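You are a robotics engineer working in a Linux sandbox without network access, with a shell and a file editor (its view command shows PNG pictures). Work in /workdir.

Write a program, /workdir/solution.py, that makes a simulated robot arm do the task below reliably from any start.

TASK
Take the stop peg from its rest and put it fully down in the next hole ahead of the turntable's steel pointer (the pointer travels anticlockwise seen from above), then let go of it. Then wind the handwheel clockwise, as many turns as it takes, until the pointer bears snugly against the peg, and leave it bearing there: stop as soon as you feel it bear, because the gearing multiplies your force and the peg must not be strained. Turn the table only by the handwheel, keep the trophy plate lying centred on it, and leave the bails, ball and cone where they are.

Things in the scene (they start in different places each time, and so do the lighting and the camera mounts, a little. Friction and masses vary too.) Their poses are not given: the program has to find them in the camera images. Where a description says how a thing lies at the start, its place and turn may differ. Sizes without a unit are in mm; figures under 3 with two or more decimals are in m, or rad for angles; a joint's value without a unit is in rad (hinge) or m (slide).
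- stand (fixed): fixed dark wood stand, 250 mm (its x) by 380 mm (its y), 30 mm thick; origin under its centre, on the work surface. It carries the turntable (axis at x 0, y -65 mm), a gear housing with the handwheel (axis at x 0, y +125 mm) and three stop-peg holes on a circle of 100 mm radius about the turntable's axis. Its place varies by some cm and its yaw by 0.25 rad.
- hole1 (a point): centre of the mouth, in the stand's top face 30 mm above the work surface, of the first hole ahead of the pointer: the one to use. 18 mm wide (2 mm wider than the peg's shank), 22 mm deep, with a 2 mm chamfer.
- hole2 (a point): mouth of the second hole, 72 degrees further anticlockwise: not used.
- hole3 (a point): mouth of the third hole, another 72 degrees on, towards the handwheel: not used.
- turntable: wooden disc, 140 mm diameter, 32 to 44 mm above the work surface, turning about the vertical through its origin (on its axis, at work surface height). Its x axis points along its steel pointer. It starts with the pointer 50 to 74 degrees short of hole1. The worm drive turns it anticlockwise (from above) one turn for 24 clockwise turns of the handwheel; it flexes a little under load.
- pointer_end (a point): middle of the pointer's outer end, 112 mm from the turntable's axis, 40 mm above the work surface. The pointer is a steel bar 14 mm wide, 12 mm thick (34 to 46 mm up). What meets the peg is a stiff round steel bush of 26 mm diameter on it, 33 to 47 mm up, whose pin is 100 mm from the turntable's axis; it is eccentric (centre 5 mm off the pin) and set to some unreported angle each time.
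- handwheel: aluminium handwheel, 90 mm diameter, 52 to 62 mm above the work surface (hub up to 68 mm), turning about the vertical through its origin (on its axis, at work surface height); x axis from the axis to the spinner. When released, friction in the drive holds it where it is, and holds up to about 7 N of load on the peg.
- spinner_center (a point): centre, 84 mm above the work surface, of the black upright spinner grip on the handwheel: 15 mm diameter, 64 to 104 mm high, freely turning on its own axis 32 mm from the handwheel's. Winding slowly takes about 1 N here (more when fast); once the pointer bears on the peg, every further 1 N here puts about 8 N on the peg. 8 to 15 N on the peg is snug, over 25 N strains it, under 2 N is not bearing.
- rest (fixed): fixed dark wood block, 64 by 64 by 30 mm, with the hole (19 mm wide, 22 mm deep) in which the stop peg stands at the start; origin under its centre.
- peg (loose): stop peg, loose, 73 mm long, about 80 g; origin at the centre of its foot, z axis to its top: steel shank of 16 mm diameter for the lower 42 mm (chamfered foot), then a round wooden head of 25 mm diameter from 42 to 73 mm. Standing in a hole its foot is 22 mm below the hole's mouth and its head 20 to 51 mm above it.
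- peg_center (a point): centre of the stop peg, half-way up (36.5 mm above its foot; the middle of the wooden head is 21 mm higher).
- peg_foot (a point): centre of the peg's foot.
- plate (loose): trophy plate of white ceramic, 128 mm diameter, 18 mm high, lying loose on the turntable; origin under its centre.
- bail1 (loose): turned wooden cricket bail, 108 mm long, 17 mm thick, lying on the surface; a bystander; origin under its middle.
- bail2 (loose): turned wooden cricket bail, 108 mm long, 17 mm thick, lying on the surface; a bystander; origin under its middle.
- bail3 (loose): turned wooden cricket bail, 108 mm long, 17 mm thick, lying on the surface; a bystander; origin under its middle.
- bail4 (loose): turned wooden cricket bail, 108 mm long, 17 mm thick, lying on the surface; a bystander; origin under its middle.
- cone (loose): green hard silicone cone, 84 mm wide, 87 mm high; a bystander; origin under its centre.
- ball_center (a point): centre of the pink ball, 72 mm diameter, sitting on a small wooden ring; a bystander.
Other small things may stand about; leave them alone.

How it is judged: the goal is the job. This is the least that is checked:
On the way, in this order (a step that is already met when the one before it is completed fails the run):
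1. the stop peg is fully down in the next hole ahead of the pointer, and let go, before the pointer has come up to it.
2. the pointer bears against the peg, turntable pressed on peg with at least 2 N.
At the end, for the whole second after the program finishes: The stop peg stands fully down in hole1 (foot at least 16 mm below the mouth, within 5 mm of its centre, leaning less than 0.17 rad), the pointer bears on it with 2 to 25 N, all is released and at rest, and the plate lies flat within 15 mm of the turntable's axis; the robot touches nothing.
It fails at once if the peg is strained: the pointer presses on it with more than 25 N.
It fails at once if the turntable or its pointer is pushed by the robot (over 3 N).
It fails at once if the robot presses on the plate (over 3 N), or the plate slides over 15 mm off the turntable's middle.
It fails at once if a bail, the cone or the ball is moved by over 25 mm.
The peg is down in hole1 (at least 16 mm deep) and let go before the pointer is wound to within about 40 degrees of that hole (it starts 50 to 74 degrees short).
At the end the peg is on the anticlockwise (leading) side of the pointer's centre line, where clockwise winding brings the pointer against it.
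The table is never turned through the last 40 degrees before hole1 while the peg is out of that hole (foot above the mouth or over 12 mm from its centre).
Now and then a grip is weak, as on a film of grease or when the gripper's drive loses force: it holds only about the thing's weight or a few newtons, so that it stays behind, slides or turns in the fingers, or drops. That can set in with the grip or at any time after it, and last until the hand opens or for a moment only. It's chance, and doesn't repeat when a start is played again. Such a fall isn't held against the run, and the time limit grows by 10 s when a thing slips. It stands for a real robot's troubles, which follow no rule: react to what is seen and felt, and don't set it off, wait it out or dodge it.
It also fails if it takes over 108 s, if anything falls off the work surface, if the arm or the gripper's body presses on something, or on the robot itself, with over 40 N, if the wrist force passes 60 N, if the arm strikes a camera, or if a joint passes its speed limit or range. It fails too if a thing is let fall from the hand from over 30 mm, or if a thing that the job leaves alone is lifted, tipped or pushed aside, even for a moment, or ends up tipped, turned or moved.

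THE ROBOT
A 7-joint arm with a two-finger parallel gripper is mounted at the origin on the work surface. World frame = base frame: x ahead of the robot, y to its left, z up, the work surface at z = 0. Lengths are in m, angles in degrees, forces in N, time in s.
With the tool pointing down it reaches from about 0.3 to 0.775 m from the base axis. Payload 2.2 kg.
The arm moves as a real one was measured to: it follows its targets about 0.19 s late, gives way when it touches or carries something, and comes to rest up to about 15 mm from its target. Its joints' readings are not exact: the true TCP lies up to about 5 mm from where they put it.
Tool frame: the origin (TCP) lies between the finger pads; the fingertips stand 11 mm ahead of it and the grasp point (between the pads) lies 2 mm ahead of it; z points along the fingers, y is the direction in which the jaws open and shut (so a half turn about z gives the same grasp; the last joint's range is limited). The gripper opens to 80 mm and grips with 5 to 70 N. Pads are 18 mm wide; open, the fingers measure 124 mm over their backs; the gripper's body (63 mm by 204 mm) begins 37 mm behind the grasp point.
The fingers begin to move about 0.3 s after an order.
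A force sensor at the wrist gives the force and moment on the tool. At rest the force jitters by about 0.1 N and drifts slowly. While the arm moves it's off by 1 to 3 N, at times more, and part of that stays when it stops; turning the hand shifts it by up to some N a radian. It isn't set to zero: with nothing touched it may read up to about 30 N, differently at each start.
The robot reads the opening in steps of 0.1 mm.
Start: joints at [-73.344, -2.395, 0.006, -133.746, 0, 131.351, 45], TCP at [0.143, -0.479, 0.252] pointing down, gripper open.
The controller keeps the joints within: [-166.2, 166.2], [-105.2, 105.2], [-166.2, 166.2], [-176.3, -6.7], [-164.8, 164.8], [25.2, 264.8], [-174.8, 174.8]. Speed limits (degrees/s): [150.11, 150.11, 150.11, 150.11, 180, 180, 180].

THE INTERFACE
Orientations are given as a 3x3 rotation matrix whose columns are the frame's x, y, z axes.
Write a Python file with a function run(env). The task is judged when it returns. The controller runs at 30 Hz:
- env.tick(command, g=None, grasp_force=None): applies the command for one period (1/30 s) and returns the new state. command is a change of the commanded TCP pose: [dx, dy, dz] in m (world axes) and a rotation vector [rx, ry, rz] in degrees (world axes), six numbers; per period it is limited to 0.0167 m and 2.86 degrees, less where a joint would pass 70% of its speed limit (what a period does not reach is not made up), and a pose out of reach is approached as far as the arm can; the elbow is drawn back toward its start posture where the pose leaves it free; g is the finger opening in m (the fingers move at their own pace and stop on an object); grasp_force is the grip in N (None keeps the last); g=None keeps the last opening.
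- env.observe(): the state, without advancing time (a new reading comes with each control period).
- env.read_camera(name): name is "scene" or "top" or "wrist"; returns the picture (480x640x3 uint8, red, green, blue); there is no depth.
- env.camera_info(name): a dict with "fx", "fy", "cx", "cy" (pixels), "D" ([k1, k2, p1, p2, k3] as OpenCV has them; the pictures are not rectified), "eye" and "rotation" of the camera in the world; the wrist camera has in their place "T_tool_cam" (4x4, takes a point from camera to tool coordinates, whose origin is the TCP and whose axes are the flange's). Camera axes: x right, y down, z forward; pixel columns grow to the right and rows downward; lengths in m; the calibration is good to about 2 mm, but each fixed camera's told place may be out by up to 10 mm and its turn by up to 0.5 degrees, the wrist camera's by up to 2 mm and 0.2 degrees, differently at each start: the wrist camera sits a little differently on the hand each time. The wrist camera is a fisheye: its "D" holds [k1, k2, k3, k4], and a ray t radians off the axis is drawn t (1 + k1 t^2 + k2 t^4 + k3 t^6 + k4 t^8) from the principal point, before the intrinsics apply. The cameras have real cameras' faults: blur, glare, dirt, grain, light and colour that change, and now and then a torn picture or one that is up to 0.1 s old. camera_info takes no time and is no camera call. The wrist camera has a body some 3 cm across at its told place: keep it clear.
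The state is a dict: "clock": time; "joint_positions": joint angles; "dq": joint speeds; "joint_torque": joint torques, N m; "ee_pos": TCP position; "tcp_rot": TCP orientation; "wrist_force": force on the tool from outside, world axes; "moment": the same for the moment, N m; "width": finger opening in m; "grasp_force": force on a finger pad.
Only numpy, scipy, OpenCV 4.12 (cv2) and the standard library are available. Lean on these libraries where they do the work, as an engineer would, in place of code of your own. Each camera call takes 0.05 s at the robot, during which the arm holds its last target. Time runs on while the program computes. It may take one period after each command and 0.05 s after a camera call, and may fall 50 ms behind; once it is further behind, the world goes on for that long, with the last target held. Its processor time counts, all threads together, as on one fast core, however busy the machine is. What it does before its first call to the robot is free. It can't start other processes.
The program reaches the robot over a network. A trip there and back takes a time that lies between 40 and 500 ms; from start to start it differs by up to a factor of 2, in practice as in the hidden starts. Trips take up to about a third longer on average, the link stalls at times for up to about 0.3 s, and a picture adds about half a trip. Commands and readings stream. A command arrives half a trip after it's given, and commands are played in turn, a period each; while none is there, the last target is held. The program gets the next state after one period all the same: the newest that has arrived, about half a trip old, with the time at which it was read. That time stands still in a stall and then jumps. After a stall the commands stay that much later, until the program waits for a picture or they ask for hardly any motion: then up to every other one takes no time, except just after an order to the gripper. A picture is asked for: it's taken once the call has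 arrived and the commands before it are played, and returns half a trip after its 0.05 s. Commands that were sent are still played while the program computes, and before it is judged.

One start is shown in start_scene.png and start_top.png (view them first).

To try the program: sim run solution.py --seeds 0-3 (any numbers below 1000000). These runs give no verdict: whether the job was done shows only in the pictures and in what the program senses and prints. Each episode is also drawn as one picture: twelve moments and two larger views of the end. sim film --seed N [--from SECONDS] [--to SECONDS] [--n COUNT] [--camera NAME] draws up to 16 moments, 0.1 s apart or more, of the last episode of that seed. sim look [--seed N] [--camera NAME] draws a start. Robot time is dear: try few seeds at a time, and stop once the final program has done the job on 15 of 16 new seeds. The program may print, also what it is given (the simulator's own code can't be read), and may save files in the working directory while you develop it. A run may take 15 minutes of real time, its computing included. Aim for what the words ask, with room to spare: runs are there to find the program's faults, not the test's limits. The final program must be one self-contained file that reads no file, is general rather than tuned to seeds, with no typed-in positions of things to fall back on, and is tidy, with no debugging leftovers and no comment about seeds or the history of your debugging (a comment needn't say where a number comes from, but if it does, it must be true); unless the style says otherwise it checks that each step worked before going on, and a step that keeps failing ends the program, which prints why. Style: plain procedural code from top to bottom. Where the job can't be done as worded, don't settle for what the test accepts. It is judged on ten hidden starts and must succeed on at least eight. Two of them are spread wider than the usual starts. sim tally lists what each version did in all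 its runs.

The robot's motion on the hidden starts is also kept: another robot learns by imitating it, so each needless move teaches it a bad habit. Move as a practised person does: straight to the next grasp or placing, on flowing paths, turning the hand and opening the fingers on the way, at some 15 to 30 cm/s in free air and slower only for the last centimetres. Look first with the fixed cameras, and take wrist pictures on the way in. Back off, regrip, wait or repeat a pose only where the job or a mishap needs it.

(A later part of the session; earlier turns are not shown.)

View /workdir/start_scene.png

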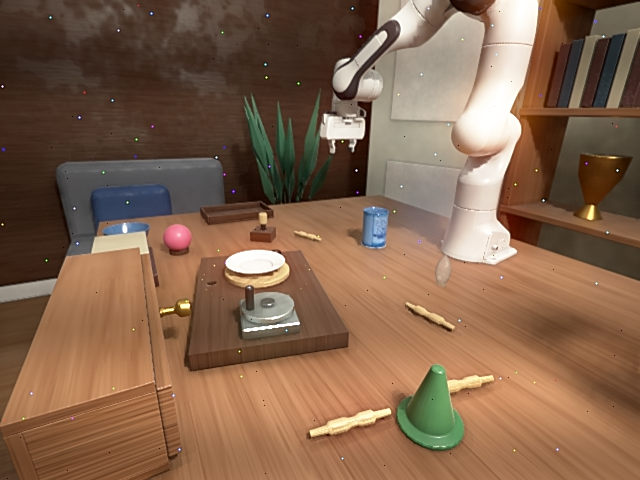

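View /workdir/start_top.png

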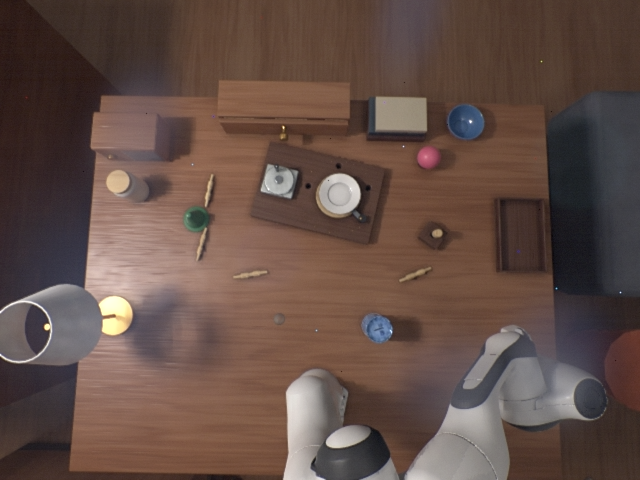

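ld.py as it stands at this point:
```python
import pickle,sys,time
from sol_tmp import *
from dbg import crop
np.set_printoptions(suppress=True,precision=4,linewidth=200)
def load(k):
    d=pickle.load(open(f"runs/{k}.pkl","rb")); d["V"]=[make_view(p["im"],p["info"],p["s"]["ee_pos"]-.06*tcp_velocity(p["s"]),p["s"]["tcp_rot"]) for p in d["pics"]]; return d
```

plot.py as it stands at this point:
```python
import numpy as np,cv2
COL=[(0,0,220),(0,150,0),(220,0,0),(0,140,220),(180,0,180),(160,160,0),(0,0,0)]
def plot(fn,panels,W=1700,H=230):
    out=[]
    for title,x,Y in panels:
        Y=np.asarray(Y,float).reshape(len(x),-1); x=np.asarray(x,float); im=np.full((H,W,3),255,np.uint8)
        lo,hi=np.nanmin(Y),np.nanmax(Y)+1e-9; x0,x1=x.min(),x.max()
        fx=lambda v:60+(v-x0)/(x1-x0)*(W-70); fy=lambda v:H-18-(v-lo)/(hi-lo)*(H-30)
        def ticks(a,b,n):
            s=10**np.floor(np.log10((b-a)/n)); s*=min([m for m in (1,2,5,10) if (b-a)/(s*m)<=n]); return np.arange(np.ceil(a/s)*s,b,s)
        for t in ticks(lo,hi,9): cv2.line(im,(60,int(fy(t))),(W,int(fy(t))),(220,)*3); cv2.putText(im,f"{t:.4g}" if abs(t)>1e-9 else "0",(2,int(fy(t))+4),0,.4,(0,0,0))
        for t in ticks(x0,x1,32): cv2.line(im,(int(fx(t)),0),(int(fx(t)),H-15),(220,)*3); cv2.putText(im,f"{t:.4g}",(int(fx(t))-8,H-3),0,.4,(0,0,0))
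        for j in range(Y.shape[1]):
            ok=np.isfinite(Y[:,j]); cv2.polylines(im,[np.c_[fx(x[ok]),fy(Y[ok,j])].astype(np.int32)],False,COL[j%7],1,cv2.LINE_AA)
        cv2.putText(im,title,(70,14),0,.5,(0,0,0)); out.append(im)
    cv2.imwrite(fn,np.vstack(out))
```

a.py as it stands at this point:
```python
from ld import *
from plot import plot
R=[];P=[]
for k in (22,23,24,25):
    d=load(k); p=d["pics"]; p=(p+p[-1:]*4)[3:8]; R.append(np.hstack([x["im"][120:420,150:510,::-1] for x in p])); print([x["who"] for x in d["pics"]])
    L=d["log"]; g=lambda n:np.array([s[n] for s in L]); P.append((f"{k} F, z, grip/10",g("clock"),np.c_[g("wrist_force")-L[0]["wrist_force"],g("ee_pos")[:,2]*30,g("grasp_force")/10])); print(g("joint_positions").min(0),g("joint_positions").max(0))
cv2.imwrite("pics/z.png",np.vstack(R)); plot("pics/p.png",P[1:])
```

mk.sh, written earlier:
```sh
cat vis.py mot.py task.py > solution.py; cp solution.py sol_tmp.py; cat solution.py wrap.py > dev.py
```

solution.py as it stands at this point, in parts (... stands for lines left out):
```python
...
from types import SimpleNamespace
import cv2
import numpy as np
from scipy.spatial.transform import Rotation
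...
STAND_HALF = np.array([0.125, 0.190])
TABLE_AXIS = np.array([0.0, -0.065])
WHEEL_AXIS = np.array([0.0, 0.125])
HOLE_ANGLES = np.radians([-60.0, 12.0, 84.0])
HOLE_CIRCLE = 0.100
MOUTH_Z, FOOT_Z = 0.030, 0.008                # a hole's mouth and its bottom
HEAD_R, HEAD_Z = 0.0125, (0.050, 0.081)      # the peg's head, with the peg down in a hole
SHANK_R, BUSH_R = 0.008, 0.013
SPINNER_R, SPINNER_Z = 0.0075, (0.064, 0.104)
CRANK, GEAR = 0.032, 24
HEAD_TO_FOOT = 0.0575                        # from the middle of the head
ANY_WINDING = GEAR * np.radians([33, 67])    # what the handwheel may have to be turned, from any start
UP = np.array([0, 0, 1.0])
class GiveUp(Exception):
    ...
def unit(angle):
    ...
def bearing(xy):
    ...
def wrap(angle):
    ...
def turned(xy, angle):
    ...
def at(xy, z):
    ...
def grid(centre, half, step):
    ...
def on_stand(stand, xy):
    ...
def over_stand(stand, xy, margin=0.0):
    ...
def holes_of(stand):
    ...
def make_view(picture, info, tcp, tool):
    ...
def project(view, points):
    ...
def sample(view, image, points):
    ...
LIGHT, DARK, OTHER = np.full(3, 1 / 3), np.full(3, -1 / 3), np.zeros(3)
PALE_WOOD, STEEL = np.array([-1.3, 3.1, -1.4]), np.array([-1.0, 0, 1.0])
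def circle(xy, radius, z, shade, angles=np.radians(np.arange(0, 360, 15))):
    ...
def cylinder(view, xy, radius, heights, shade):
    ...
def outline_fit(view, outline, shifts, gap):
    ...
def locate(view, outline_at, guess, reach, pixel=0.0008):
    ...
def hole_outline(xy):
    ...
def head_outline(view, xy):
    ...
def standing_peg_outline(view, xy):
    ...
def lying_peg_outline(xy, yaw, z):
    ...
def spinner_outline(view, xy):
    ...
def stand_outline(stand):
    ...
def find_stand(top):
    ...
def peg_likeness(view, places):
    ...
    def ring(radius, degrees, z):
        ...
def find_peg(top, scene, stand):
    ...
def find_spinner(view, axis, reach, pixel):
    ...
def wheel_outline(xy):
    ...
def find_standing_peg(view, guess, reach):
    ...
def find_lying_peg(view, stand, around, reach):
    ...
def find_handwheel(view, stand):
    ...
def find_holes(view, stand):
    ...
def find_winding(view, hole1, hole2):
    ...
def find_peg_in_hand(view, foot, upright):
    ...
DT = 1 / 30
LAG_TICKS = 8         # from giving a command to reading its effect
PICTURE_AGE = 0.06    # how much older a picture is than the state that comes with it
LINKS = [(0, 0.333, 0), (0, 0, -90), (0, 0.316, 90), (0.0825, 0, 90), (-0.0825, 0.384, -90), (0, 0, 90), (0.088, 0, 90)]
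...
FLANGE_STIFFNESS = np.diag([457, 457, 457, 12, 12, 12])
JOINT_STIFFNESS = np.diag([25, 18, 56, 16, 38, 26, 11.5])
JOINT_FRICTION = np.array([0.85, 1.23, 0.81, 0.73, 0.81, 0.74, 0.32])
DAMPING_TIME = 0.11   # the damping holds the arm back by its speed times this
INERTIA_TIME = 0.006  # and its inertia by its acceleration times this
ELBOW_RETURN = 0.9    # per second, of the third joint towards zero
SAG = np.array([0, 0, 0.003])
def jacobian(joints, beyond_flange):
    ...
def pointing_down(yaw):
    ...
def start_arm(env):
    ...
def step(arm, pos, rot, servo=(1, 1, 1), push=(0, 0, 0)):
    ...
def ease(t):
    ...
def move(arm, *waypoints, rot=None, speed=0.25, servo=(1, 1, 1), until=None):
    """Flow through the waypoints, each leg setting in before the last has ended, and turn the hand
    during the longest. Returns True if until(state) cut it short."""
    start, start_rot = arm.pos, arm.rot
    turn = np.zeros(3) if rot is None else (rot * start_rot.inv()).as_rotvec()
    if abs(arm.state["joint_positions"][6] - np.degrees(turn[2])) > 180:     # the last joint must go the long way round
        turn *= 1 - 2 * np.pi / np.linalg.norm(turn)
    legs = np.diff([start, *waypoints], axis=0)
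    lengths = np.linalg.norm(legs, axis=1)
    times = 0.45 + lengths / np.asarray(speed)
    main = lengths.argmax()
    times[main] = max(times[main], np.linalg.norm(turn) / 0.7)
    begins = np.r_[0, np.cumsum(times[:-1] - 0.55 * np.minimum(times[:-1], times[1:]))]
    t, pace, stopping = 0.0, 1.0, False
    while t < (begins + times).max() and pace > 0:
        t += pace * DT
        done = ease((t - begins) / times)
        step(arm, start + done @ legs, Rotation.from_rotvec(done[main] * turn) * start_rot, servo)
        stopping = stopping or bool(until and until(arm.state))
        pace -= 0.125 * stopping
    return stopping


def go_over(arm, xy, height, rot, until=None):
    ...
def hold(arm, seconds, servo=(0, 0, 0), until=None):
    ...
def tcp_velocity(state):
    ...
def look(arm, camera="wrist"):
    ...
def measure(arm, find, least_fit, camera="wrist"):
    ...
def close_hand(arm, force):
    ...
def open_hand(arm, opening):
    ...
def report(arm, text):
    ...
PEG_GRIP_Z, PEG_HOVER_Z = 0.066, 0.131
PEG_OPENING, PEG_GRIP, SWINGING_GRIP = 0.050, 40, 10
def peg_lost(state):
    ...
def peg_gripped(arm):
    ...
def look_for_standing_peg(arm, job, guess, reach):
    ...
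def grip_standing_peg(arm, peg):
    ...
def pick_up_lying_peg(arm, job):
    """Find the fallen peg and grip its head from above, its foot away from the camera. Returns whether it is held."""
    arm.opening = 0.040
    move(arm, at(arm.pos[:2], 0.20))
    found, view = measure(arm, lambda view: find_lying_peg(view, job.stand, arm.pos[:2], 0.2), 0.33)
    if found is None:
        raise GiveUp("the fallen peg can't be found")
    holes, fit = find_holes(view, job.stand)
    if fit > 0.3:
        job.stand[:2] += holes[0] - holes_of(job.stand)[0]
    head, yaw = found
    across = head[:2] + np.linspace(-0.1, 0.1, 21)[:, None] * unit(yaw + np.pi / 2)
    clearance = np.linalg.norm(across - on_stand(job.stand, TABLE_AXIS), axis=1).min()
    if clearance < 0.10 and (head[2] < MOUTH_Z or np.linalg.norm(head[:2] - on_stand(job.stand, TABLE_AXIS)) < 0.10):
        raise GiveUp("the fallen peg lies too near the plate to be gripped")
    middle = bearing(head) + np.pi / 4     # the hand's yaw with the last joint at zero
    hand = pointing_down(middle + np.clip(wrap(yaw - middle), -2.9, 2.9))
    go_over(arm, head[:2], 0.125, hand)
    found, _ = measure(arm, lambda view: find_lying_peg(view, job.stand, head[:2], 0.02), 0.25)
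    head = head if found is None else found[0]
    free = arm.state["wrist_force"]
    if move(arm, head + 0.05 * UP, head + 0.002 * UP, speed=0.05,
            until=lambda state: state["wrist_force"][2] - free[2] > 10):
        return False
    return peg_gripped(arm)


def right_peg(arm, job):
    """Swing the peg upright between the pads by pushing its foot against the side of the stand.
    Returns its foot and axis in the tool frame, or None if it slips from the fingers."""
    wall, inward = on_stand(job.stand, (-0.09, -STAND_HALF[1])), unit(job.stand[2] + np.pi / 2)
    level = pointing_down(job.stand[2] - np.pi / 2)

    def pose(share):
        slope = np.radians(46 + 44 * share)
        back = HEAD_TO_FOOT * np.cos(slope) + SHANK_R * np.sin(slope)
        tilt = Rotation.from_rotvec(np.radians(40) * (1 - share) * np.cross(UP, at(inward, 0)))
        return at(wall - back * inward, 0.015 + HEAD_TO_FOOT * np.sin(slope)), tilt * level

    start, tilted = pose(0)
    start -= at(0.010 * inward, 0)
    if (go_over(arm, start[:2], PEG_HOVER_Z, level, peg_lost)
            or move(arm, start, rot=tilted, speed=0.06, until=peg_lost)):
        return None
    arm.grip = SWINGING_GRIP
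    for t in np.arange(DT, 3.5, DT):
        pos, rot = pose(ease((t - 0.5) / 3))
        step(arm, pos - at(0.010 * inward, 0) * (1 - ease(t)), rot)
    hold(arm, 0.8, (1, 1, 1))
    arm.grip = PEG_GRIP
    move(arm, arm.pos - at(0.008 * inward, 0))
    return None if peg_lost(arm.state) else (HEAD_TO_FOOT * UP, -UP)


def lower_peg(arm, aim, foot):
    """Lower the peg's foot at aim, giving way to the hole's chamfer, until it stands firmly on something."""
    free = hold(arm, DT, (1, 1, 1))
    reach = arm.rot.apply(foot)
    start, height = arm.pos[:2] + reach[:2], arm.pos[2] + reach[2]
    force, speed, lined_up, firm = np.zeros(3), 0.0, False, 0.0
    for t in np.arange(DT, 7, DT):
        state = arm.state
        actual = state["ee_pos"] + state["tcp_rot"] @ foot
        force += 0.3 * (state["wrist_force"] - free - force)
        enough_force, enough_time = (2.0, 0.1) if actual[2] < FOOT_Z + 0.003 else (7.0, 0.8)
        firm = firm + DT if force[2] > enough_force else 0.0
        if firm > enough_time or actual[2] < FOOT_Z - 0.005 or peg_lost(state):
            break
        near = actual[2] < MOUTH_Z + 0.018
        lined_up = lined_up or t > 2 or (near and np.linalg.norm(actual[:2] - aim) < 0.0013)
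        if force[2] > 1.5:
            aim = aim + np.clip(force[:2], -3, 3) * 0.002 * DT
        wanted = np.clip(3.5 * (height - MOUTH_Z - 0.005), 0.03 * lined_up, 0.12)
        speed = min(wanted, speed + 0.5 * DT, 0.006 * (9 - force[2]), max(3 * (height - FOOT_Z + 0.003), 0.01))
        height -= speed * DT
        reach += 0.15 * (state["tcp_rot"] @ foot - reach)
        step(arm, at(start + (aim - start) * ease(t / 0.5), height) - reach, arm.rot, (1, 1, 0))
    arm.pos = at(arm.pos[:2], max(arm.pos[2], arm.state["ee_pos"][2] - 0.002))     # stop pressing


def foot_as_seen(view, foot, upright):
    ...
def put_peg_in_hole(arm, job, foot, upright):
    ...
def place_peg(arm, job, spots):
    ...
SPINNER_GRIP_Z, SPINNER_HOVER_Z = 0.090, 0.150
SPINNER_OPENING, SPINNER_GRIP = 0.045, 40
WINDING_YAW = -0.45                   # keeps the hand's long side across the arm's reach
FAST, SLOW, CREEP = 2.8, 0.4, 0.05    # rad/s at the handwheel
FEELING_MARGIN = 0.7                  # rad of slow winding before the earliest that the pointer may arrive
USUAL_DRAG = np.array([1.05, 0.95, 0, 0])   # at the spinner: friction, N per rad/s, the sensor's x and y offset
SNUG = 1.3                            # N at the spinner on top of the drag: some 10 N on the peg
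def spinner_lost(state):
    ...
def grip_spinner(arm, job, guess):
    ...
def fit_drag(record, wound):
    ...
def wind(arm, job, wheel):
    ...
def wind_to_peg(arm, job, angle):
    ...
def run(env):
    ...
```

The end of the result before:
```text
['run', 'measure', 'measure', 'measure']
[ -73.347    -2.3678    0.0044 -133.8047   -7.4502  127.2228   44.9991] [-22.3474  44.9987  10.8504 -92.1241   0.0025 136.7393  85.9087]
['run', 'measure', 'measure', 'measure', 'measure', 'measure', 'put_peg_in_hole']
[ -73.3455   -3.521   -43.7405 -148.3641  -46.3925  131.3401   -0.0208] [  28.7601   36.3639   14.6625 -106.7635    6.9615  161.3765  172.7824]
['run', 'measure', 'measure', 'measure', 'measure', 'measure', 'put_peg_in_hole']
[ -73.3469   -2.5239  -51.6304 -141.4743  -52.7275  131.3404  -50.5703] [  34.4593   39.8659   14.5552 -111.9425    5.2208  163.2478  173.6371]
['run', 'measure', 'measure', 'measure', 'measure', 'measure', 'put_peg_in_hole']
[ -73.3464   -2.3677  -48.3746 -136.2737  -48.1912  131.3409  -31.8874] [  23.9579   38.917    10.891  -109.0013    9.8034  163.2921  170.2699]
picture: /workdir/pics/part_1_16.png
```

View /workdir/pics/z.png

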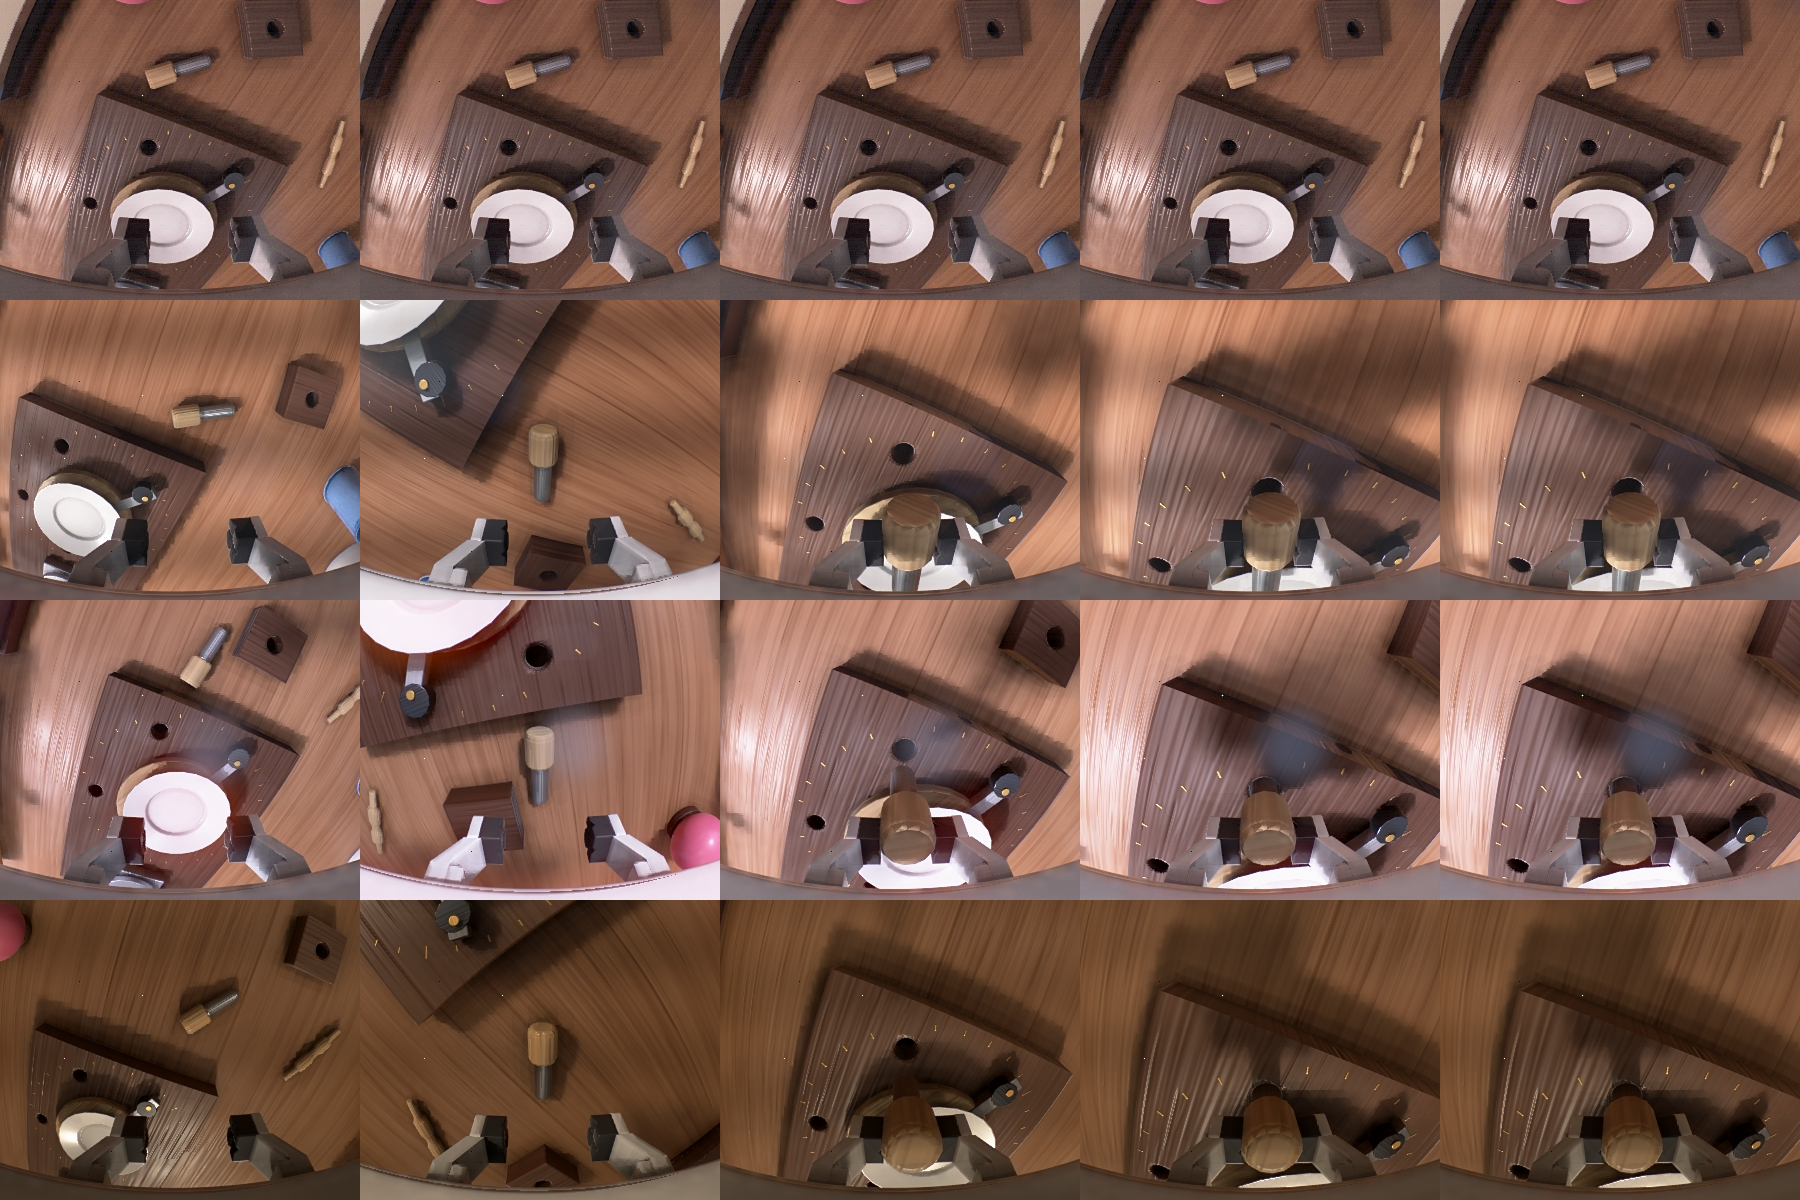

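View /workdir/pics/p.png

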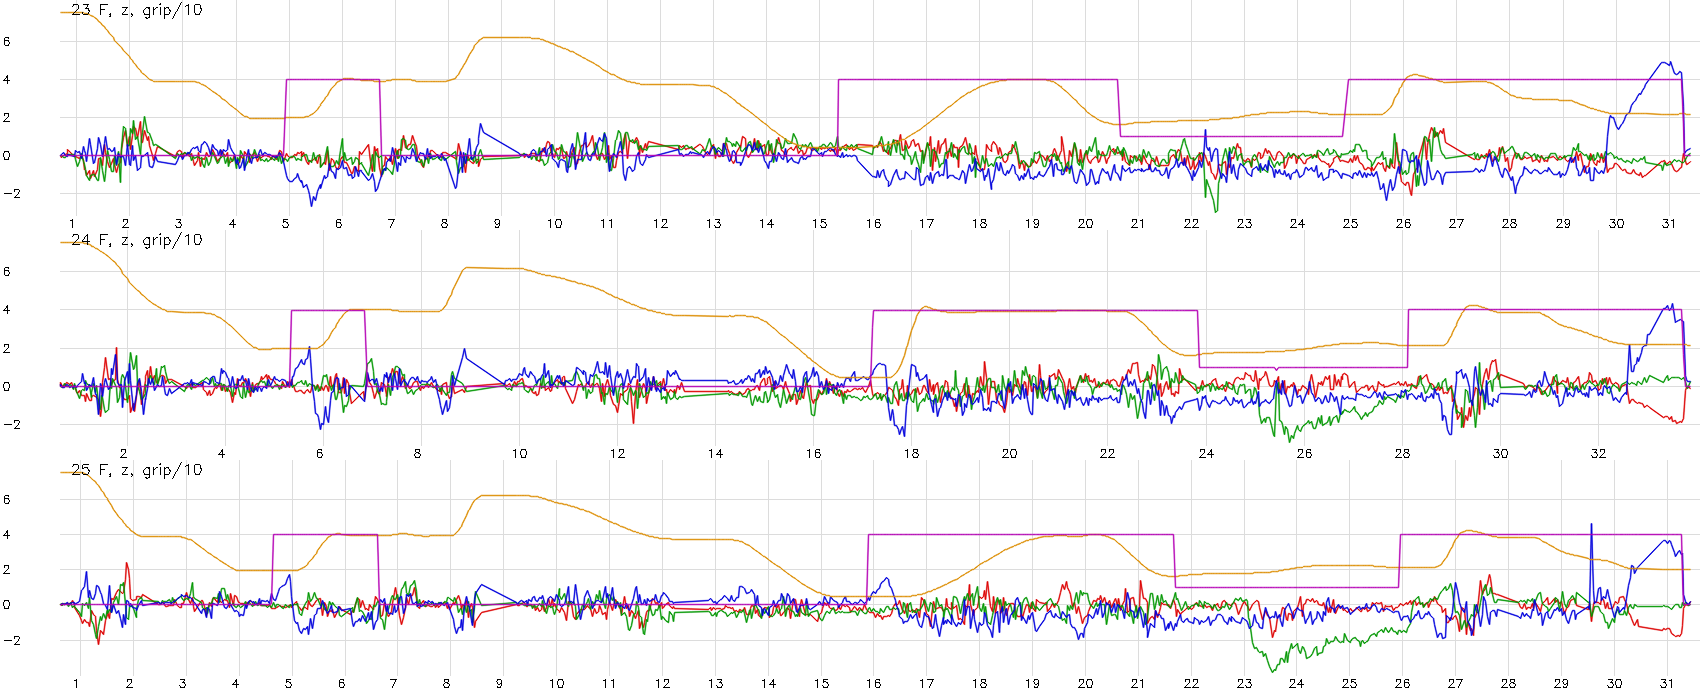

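```bash
cd /workdir; cat > a.py <<'E'
from ld import *
from plot import plot
for k in (10,11,12,13,15,16,17,23,24,25):
    d=load(k); i=[j for j,p in enumerate(d["pics"]) if p["who"]=="put_peg_in_hole"][0]; v=d["V"][i]; s=d["pics"][i]["s"]; foot=np.array([0,0,.0575])
    xy=(s["ee_pos"]+s["tcp_rot"]@foot)[:2]
    print(k,[np.hstack([*find_peg_in_hand(d["V"][j],foot,-UP)[0],find_peg_in_hand(d["V"][j],foot,-UP)[1]])[[1,3,4]] for j in (i-1,i)],find_standing_peg(v,xy,.004))
d=load(23); L=d["log"]; g=lambda n:np.array([s[n] for s in L]); plot("pics/p.png",[("q",g("clock"),g("joint_positions"))],H=500)
d=load(22); st,_=find_stand(d["V"][1]); v=d["V"][3]; h,_=find_holes(v,st); st[:2]+=h[0]-holes_of(st)[0]; (p,y),f=find_lying_peg(v,st,d["pics"][3]["s"]["ee_pos"][:2],.2)
print(np.linalg.norm(p[:2] + np.linspace(-0.1, 0.1, 21)[:, None] * unit(y + np.pi / 2)-on_stand(st,TABLE_AXIS),axis=1).min())
E
python3 a.py; sim film --seed 16 --from 20 --to 24.5 --n 12 --camera wrist
```

View /workdir/pics/p.png

View /workdir/pics/part_1_16.png

```text
10 [array([-0.0008,  0.0016,  0.5569]), array([-0.0004,  0.0024,  0.6544])] (array([ 0.5937, -0.2728]), np.float64(0.3691099706325412))
11 [array([0.0008, 0.0008, 0.5414]), array([0.0012, 0.0016, 0.6289])] (array([ 0.5549, -0.1241]), np.float64(0.3444467817738931))
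12 [array([-0.0008,  0.0012,  0.5536]), array([-0.0004,  0.0016,  0.6588])] (array([ 0.5939, -0.1067]), np.float64(0.40057727411675326))
13 [array([0.0008, 0.002 , 0.5321]), array([0.0008, 0.002 , 0.5328])] (array([ 0.5978, -0.1338]), np.float64(0.17258197188888558))
15 [array([-0.0012, -0.0004,  0.5477]), array([-0.0012,  0.0012,  0.699 ])] (array([ 0.6029, -0.2847]), np.float64(0.5046410054472873))
16 [array([0.0004, 0.0012, 0.5556]), array([0.0004, 0.0028, 0.6416])] (array([ 0.5615, -0.1276]), np.float64(0.41675066477820366))
17 [array([0.0012, 0.0024, 0.6202]), array([0.0012, 0.0024, 0.69  ])] (array([ 0.5183, -0.0867]), np.float64(0.5754985296439885))
23 [array([-0.0004, -0.0048,  0.4999]), array([-0.0008, -0.0048,  0.5117])] (array([ 0.6249, -0.1142]), np.float64(0.2523291226233415))
24 [array([-0.0012, -0.0084,  0.6789]), array([-0.0012, -0.0084,  0.6636])] (array([ 0.5907, -0.1246]), np.float64(0.5571679354956021))
25 [array([ 0.0008, -0.004 ,  0.5904]), array([ 0.0004, -0.0032,  0.684 ])] (array([ 0.5978, -0.19  ]), np.float64(0.56450673222356))
0.08913735228651057
picture: /workdir/pics/part_2_16.png
```

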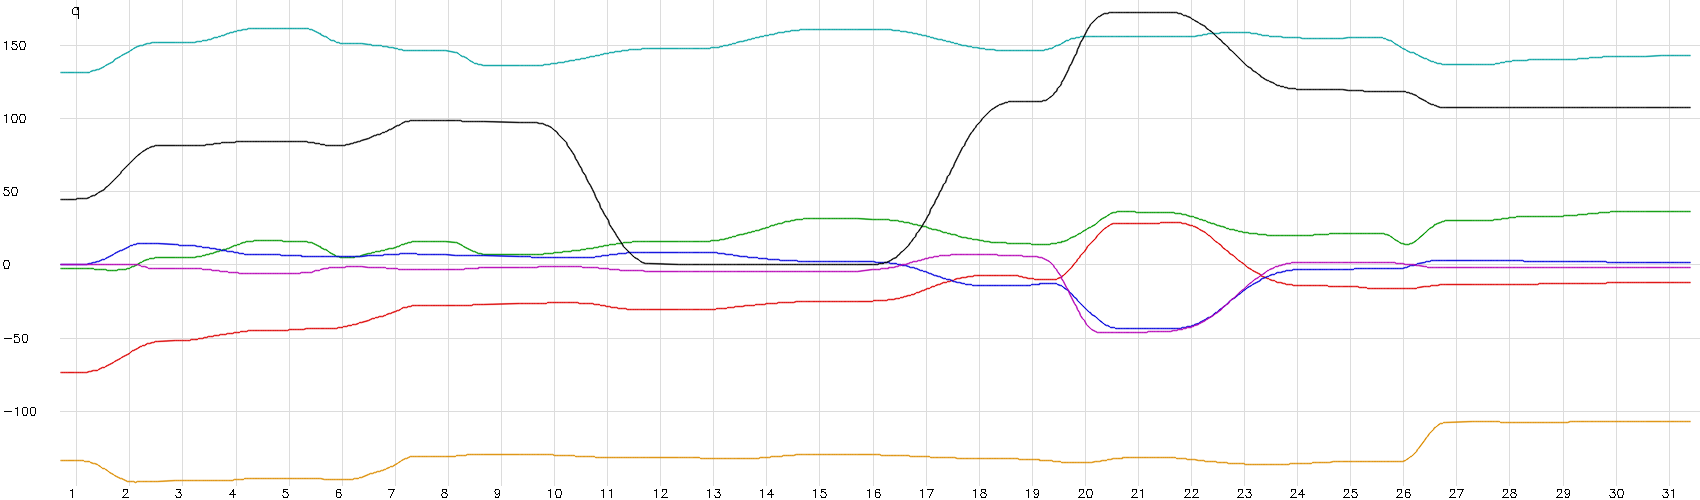

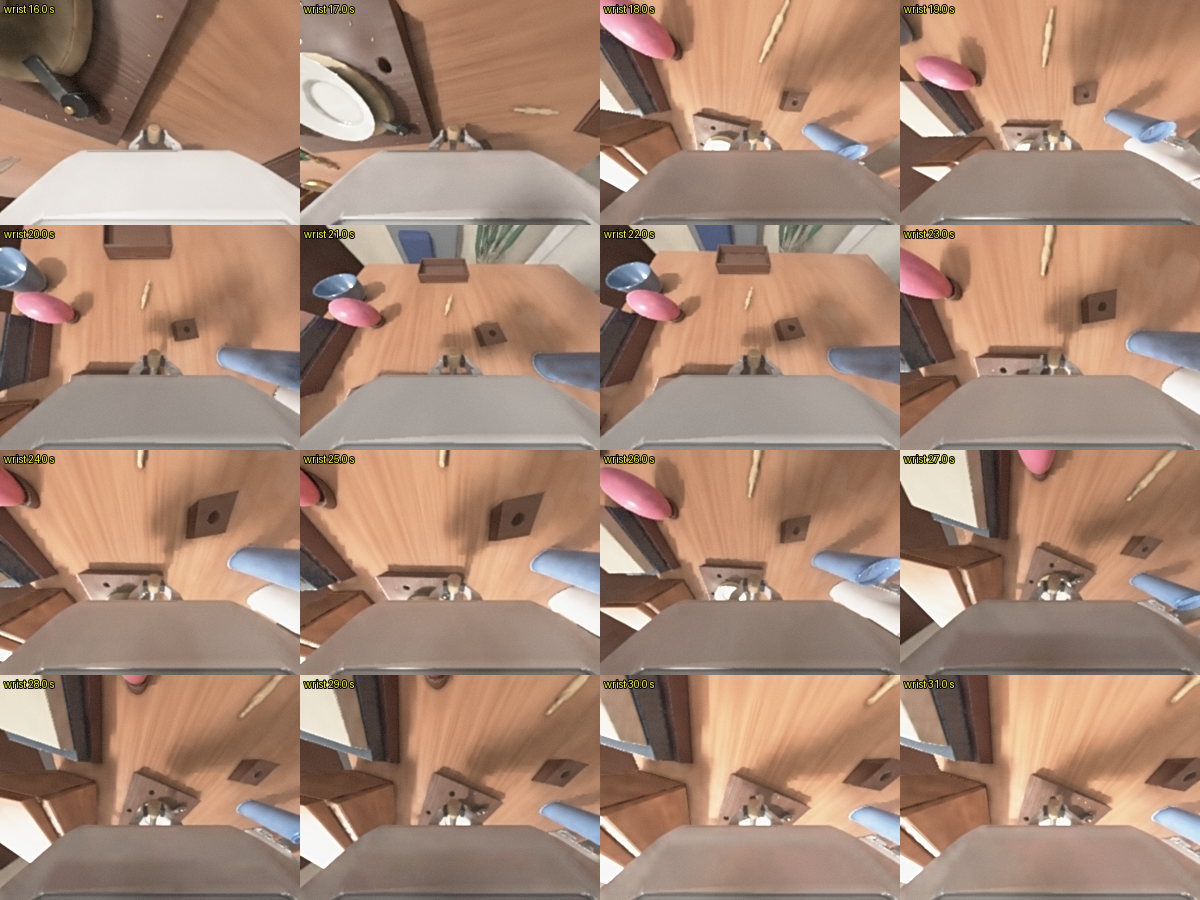

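```bash
cd /workdir; python3 - <<'E'
s=open("mot.py").read()
s=s.replace("    main = lengths.argmax()\n    times[main] = max(times[main],","    times[-1] = max(times[-1],").replace("done[main]","done[-1]").replace("during the longest.","during the last.")
open("mot.py","w").write(s)
s=open("task.py").read()
a=s.index("    wall, inward ="); b=s.index("def lower_peg")
s=s[:a]+'''    heading = job.stand[2] + np.pi / 2 + 0.2     # a little aslant, for the last joint's sake
    wall, inward = on_stand(job.stand, (-0.09, -STAND_HALF[1])), at(unit(heading), 0)
    level = pointing_down(heading - np.pi)

    def pose(share):
        slope = np.radians(45 + 45 * share)
        back = HEAD_TO_FOOT * np.cos(slope) + SHANK_R * np.sin(slope)
        tilt = Rotation.from_rotvec(np.radians(42) * (1 - ease(1.6 * share - 0.6)) * np.cross(UP, inward))
        return at(wall, 0.013 + HEAD_TO_FOOT * np.sin(slope)) - back * inward, tilt * level

    start, tilted = pose(0)
    if go_over(arm, (start - 0.012 * inward)[:2], PEG_HOVER_Z, level, peg_lost):
        return None
    if move(arm, start - 0.012 * inward, rot=tilted, speed=0.06, until=peg_lost):
        return None
    arm.grip = SWINGING_GRIP
    move(arm, start)
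    forces = []
    for share in np.linspace(0, 1, 120):
        step(arm, *pose(share))
        forces.append(arm.state["wrist_force"] @ inward)
    hold(arm, 0.6, (1, 1, 1))
    arm.grip = PEG_GRIP
    move(arm, arm.pos - 0.008 * inward)
    free = hold(arm, 0.4) @ inward
    if peg_lost(arm.state):
        return None
    if free - np.mean(forces[60:110]) < 0.5:
        move(arm, at(arm.pos[:2] - 0.06 * inward[:2], 0.03), speed=0.06)
        open_hand(arm, PEG_OPENING)
        return None
    return HEAD_TO_FOOT * UP, -UP


'''+s[b:]
s=s.replace('''    Returns its foot and axis in the tool frame, or None if it slips from the fingers."""
    heading''','''    Returns its foot and axis in the tool frame, or None if it slips, or misses the stand and is laid down again."""
    heading''')
s=s.replace("np.linspace(-0.1, 0.1, 21)","np.linspace(-0.08, 0.08, 17)")
s=s.replace("    head = head if found is None else found[0]\n","    head = (head if found is None else found[0]) - at(0.003 * unit(yaw), 0)\n")
open("task.py","w").write(s)
E
sh mk.sh; cat solution.py drop.py wrap.py > dev.py; sim run dev.py --seeds 14,16,18; sed -i 's/FRAC=.15/FRAC=.6/' drop.py;  cat solution.py drop.py wrap.py > dev.py; sim run dev.py --seeds 19-21
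```

```text
seed 14: ran (36.33 s, 2.47 s of it while the program computed)
  peaks (forces smoothed over 0.04 s; joint_speed as a share of its limit): {'wrist_N': 12.71, 'joint_speed': 0.4}
  printed:
    8.6 s: the peg is not in the fingers
    16.0 s: the peg is not in the fingers
    22.3 s: the peg is not in the fingers
    28.4 s: the peg is not in the fingers
    34.8 s: the peg is not in the fingers
    Stopped: the peg keeps slipping from the fingers.
    saved 26
seed 16: ran (51.2 s, 1.24 s of it while the program computed)
  peaks (forces smoothed over 0.04 s; joint_speed as a share of its limit): {'wrist_N': 3.2, 'joint_speed': 0.52}
  printed:
    7.6 s: the peg is not in the fingers
    29.0 s: the peg is not in the fingers
    49.2 s: the peg is 22 mm down in the hole
    Done.
    saved 28
seed 18: ran (38.78 s, 0.55 s of it while the program computed)
  peaks (forces smoothed over 0.04 s; joint_speed as a share of its limit): {'wrist_N': 10.33, 'joint_speed': 0.66}
  printed:
    8.5 s: the peg is not in the fingers
    36.6 s: the peg is 20 mm down in the hole
    Done.
    saved 27
seed 14 drawn, picture: /workdir/pics/film_44_14.png
seed 16 drawn, picture: /workdir/pics/film_44_16.png
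seed 18 drawn, picture: /workdir/pics/film_44_18.png
3 run
seed 19: ran (54.55 s, 1.18 s of it while the program computed)
  peaks (forces smoothed over 0.04 s; joint_speed as a share of its limit): {'wrist_N': 7.35, 'joint_speed': 0.67}
  printed:
    8.6 s: the peg is not in the fingers
    30.6 s: the peg is not in the fingers
    52.4 s: the peg is 23 mm down in the hole
    Done.
    saved 30
seed 20: ran (54.46 s, 1.33 s of it while the program computed)
  peaks (forces smoothed over 0.04 s; joint_speed as a share of its limit): {'wrist_N': 3.58, 'joint_speed': 0.64}
  printed:
    8.8 s: the peg is not in the fingers
    30.8 s: the peg is not in the fingers
    52.3 s: the peg is 21 mm down in the hole
    Done.
    saved 31
seed 21: ran (37.34 s, 0.71 s of it while the program computed)
  peaks (forces smoothed over 0.04 s; joint_speed as a share of its limit): {'wrist_N': 3.83, 'joint_speed': 0.64}
  printed:
    8.7 s: the peg is not in the fingers
    35.3 s: the peg is 24 mm down in the hole
    Done.
    saved 29
seed 19 drawn, picture: /workdir/pics/film_47_19.png
seed 20 drawn, picture: /workdir/pics/film_47_20.png
seed 21 drawn, picture: /workdir/pics/film_47_21.png
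3 run
```

```bash
cd /workdir; cat > a.py <<'E'
from ld import *
from plot import plot
R=[];P=[]
for k in (26,27,28,29,30,31):
    d=load(k); p=d["pics"]; p=p[3:7]+p[-2:]; p=(p+p[-1:]*6)[:6]; R.append(np.hstack([x["im"][140:400,180:480,::-1] for x in p]))
    L=d["log"]; g=lambda n:np.array([s[n] for s in L]); P.append((f"{k} F, z, grip/10",g("clock"),np.c_[np.clip(g("wrist_force")-L[0]["wrist_force"],-5,6),g("ee_pos")[:,2]*30,g("grasp_force")/10])); print(g("joint_positions").min(0),g("joint_positions").max(0))
cv2.imwrite("pics/z.png",np.vstack(R)); plot("pics/p.png",P)
E
python3 a.py
```

View /workdir/pics/z.png

View /workdir/pics/p.png

```text
[ -73.3453   -2.3682    0.0042 -133.8051   -9.1602  122.0296  -24.8369] [-21.9487  50.6076  10.8703 -86.6858   0.0031 138.1563  86.2884]
[ -73.3454   -2.3686  -63.3185 -147.4319  -61.7168  131.3405  -32.7817] [  45.1885   44.4994   11.5571 -108.0926    7.2409  174.6777  172.9271]
[ -73.3461   -3.5379  -53.2157 -148.3404  -58.7931  131.3405   -7.425 ] [  39.5276   42.5209   14.6443 -106.8605    3.9658  167.5909  173.8736]
[ -73.3461   -2.3683  -59.0784 -150.3391  -59.8182  131.3402  -59.0764] [  46.1586   37.6936   12.8606 -105.6733   14.1433  167.457   174.1724]
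[ -73.3454   -2.3686  -64.3058 -152.4064  -72.4438  131.3399    8.9166] [  45.9696   56.405    10.6424 -109.723    10.8566  193.9225  170.3111]
[ -73.3467   -2.3674  -60.3014 -143.1373  -48.6082  130.5888    5.844 ] [ 37.2941  56.009    9.8509 -99.7945   8.1156 190.1524 156.1007]
```

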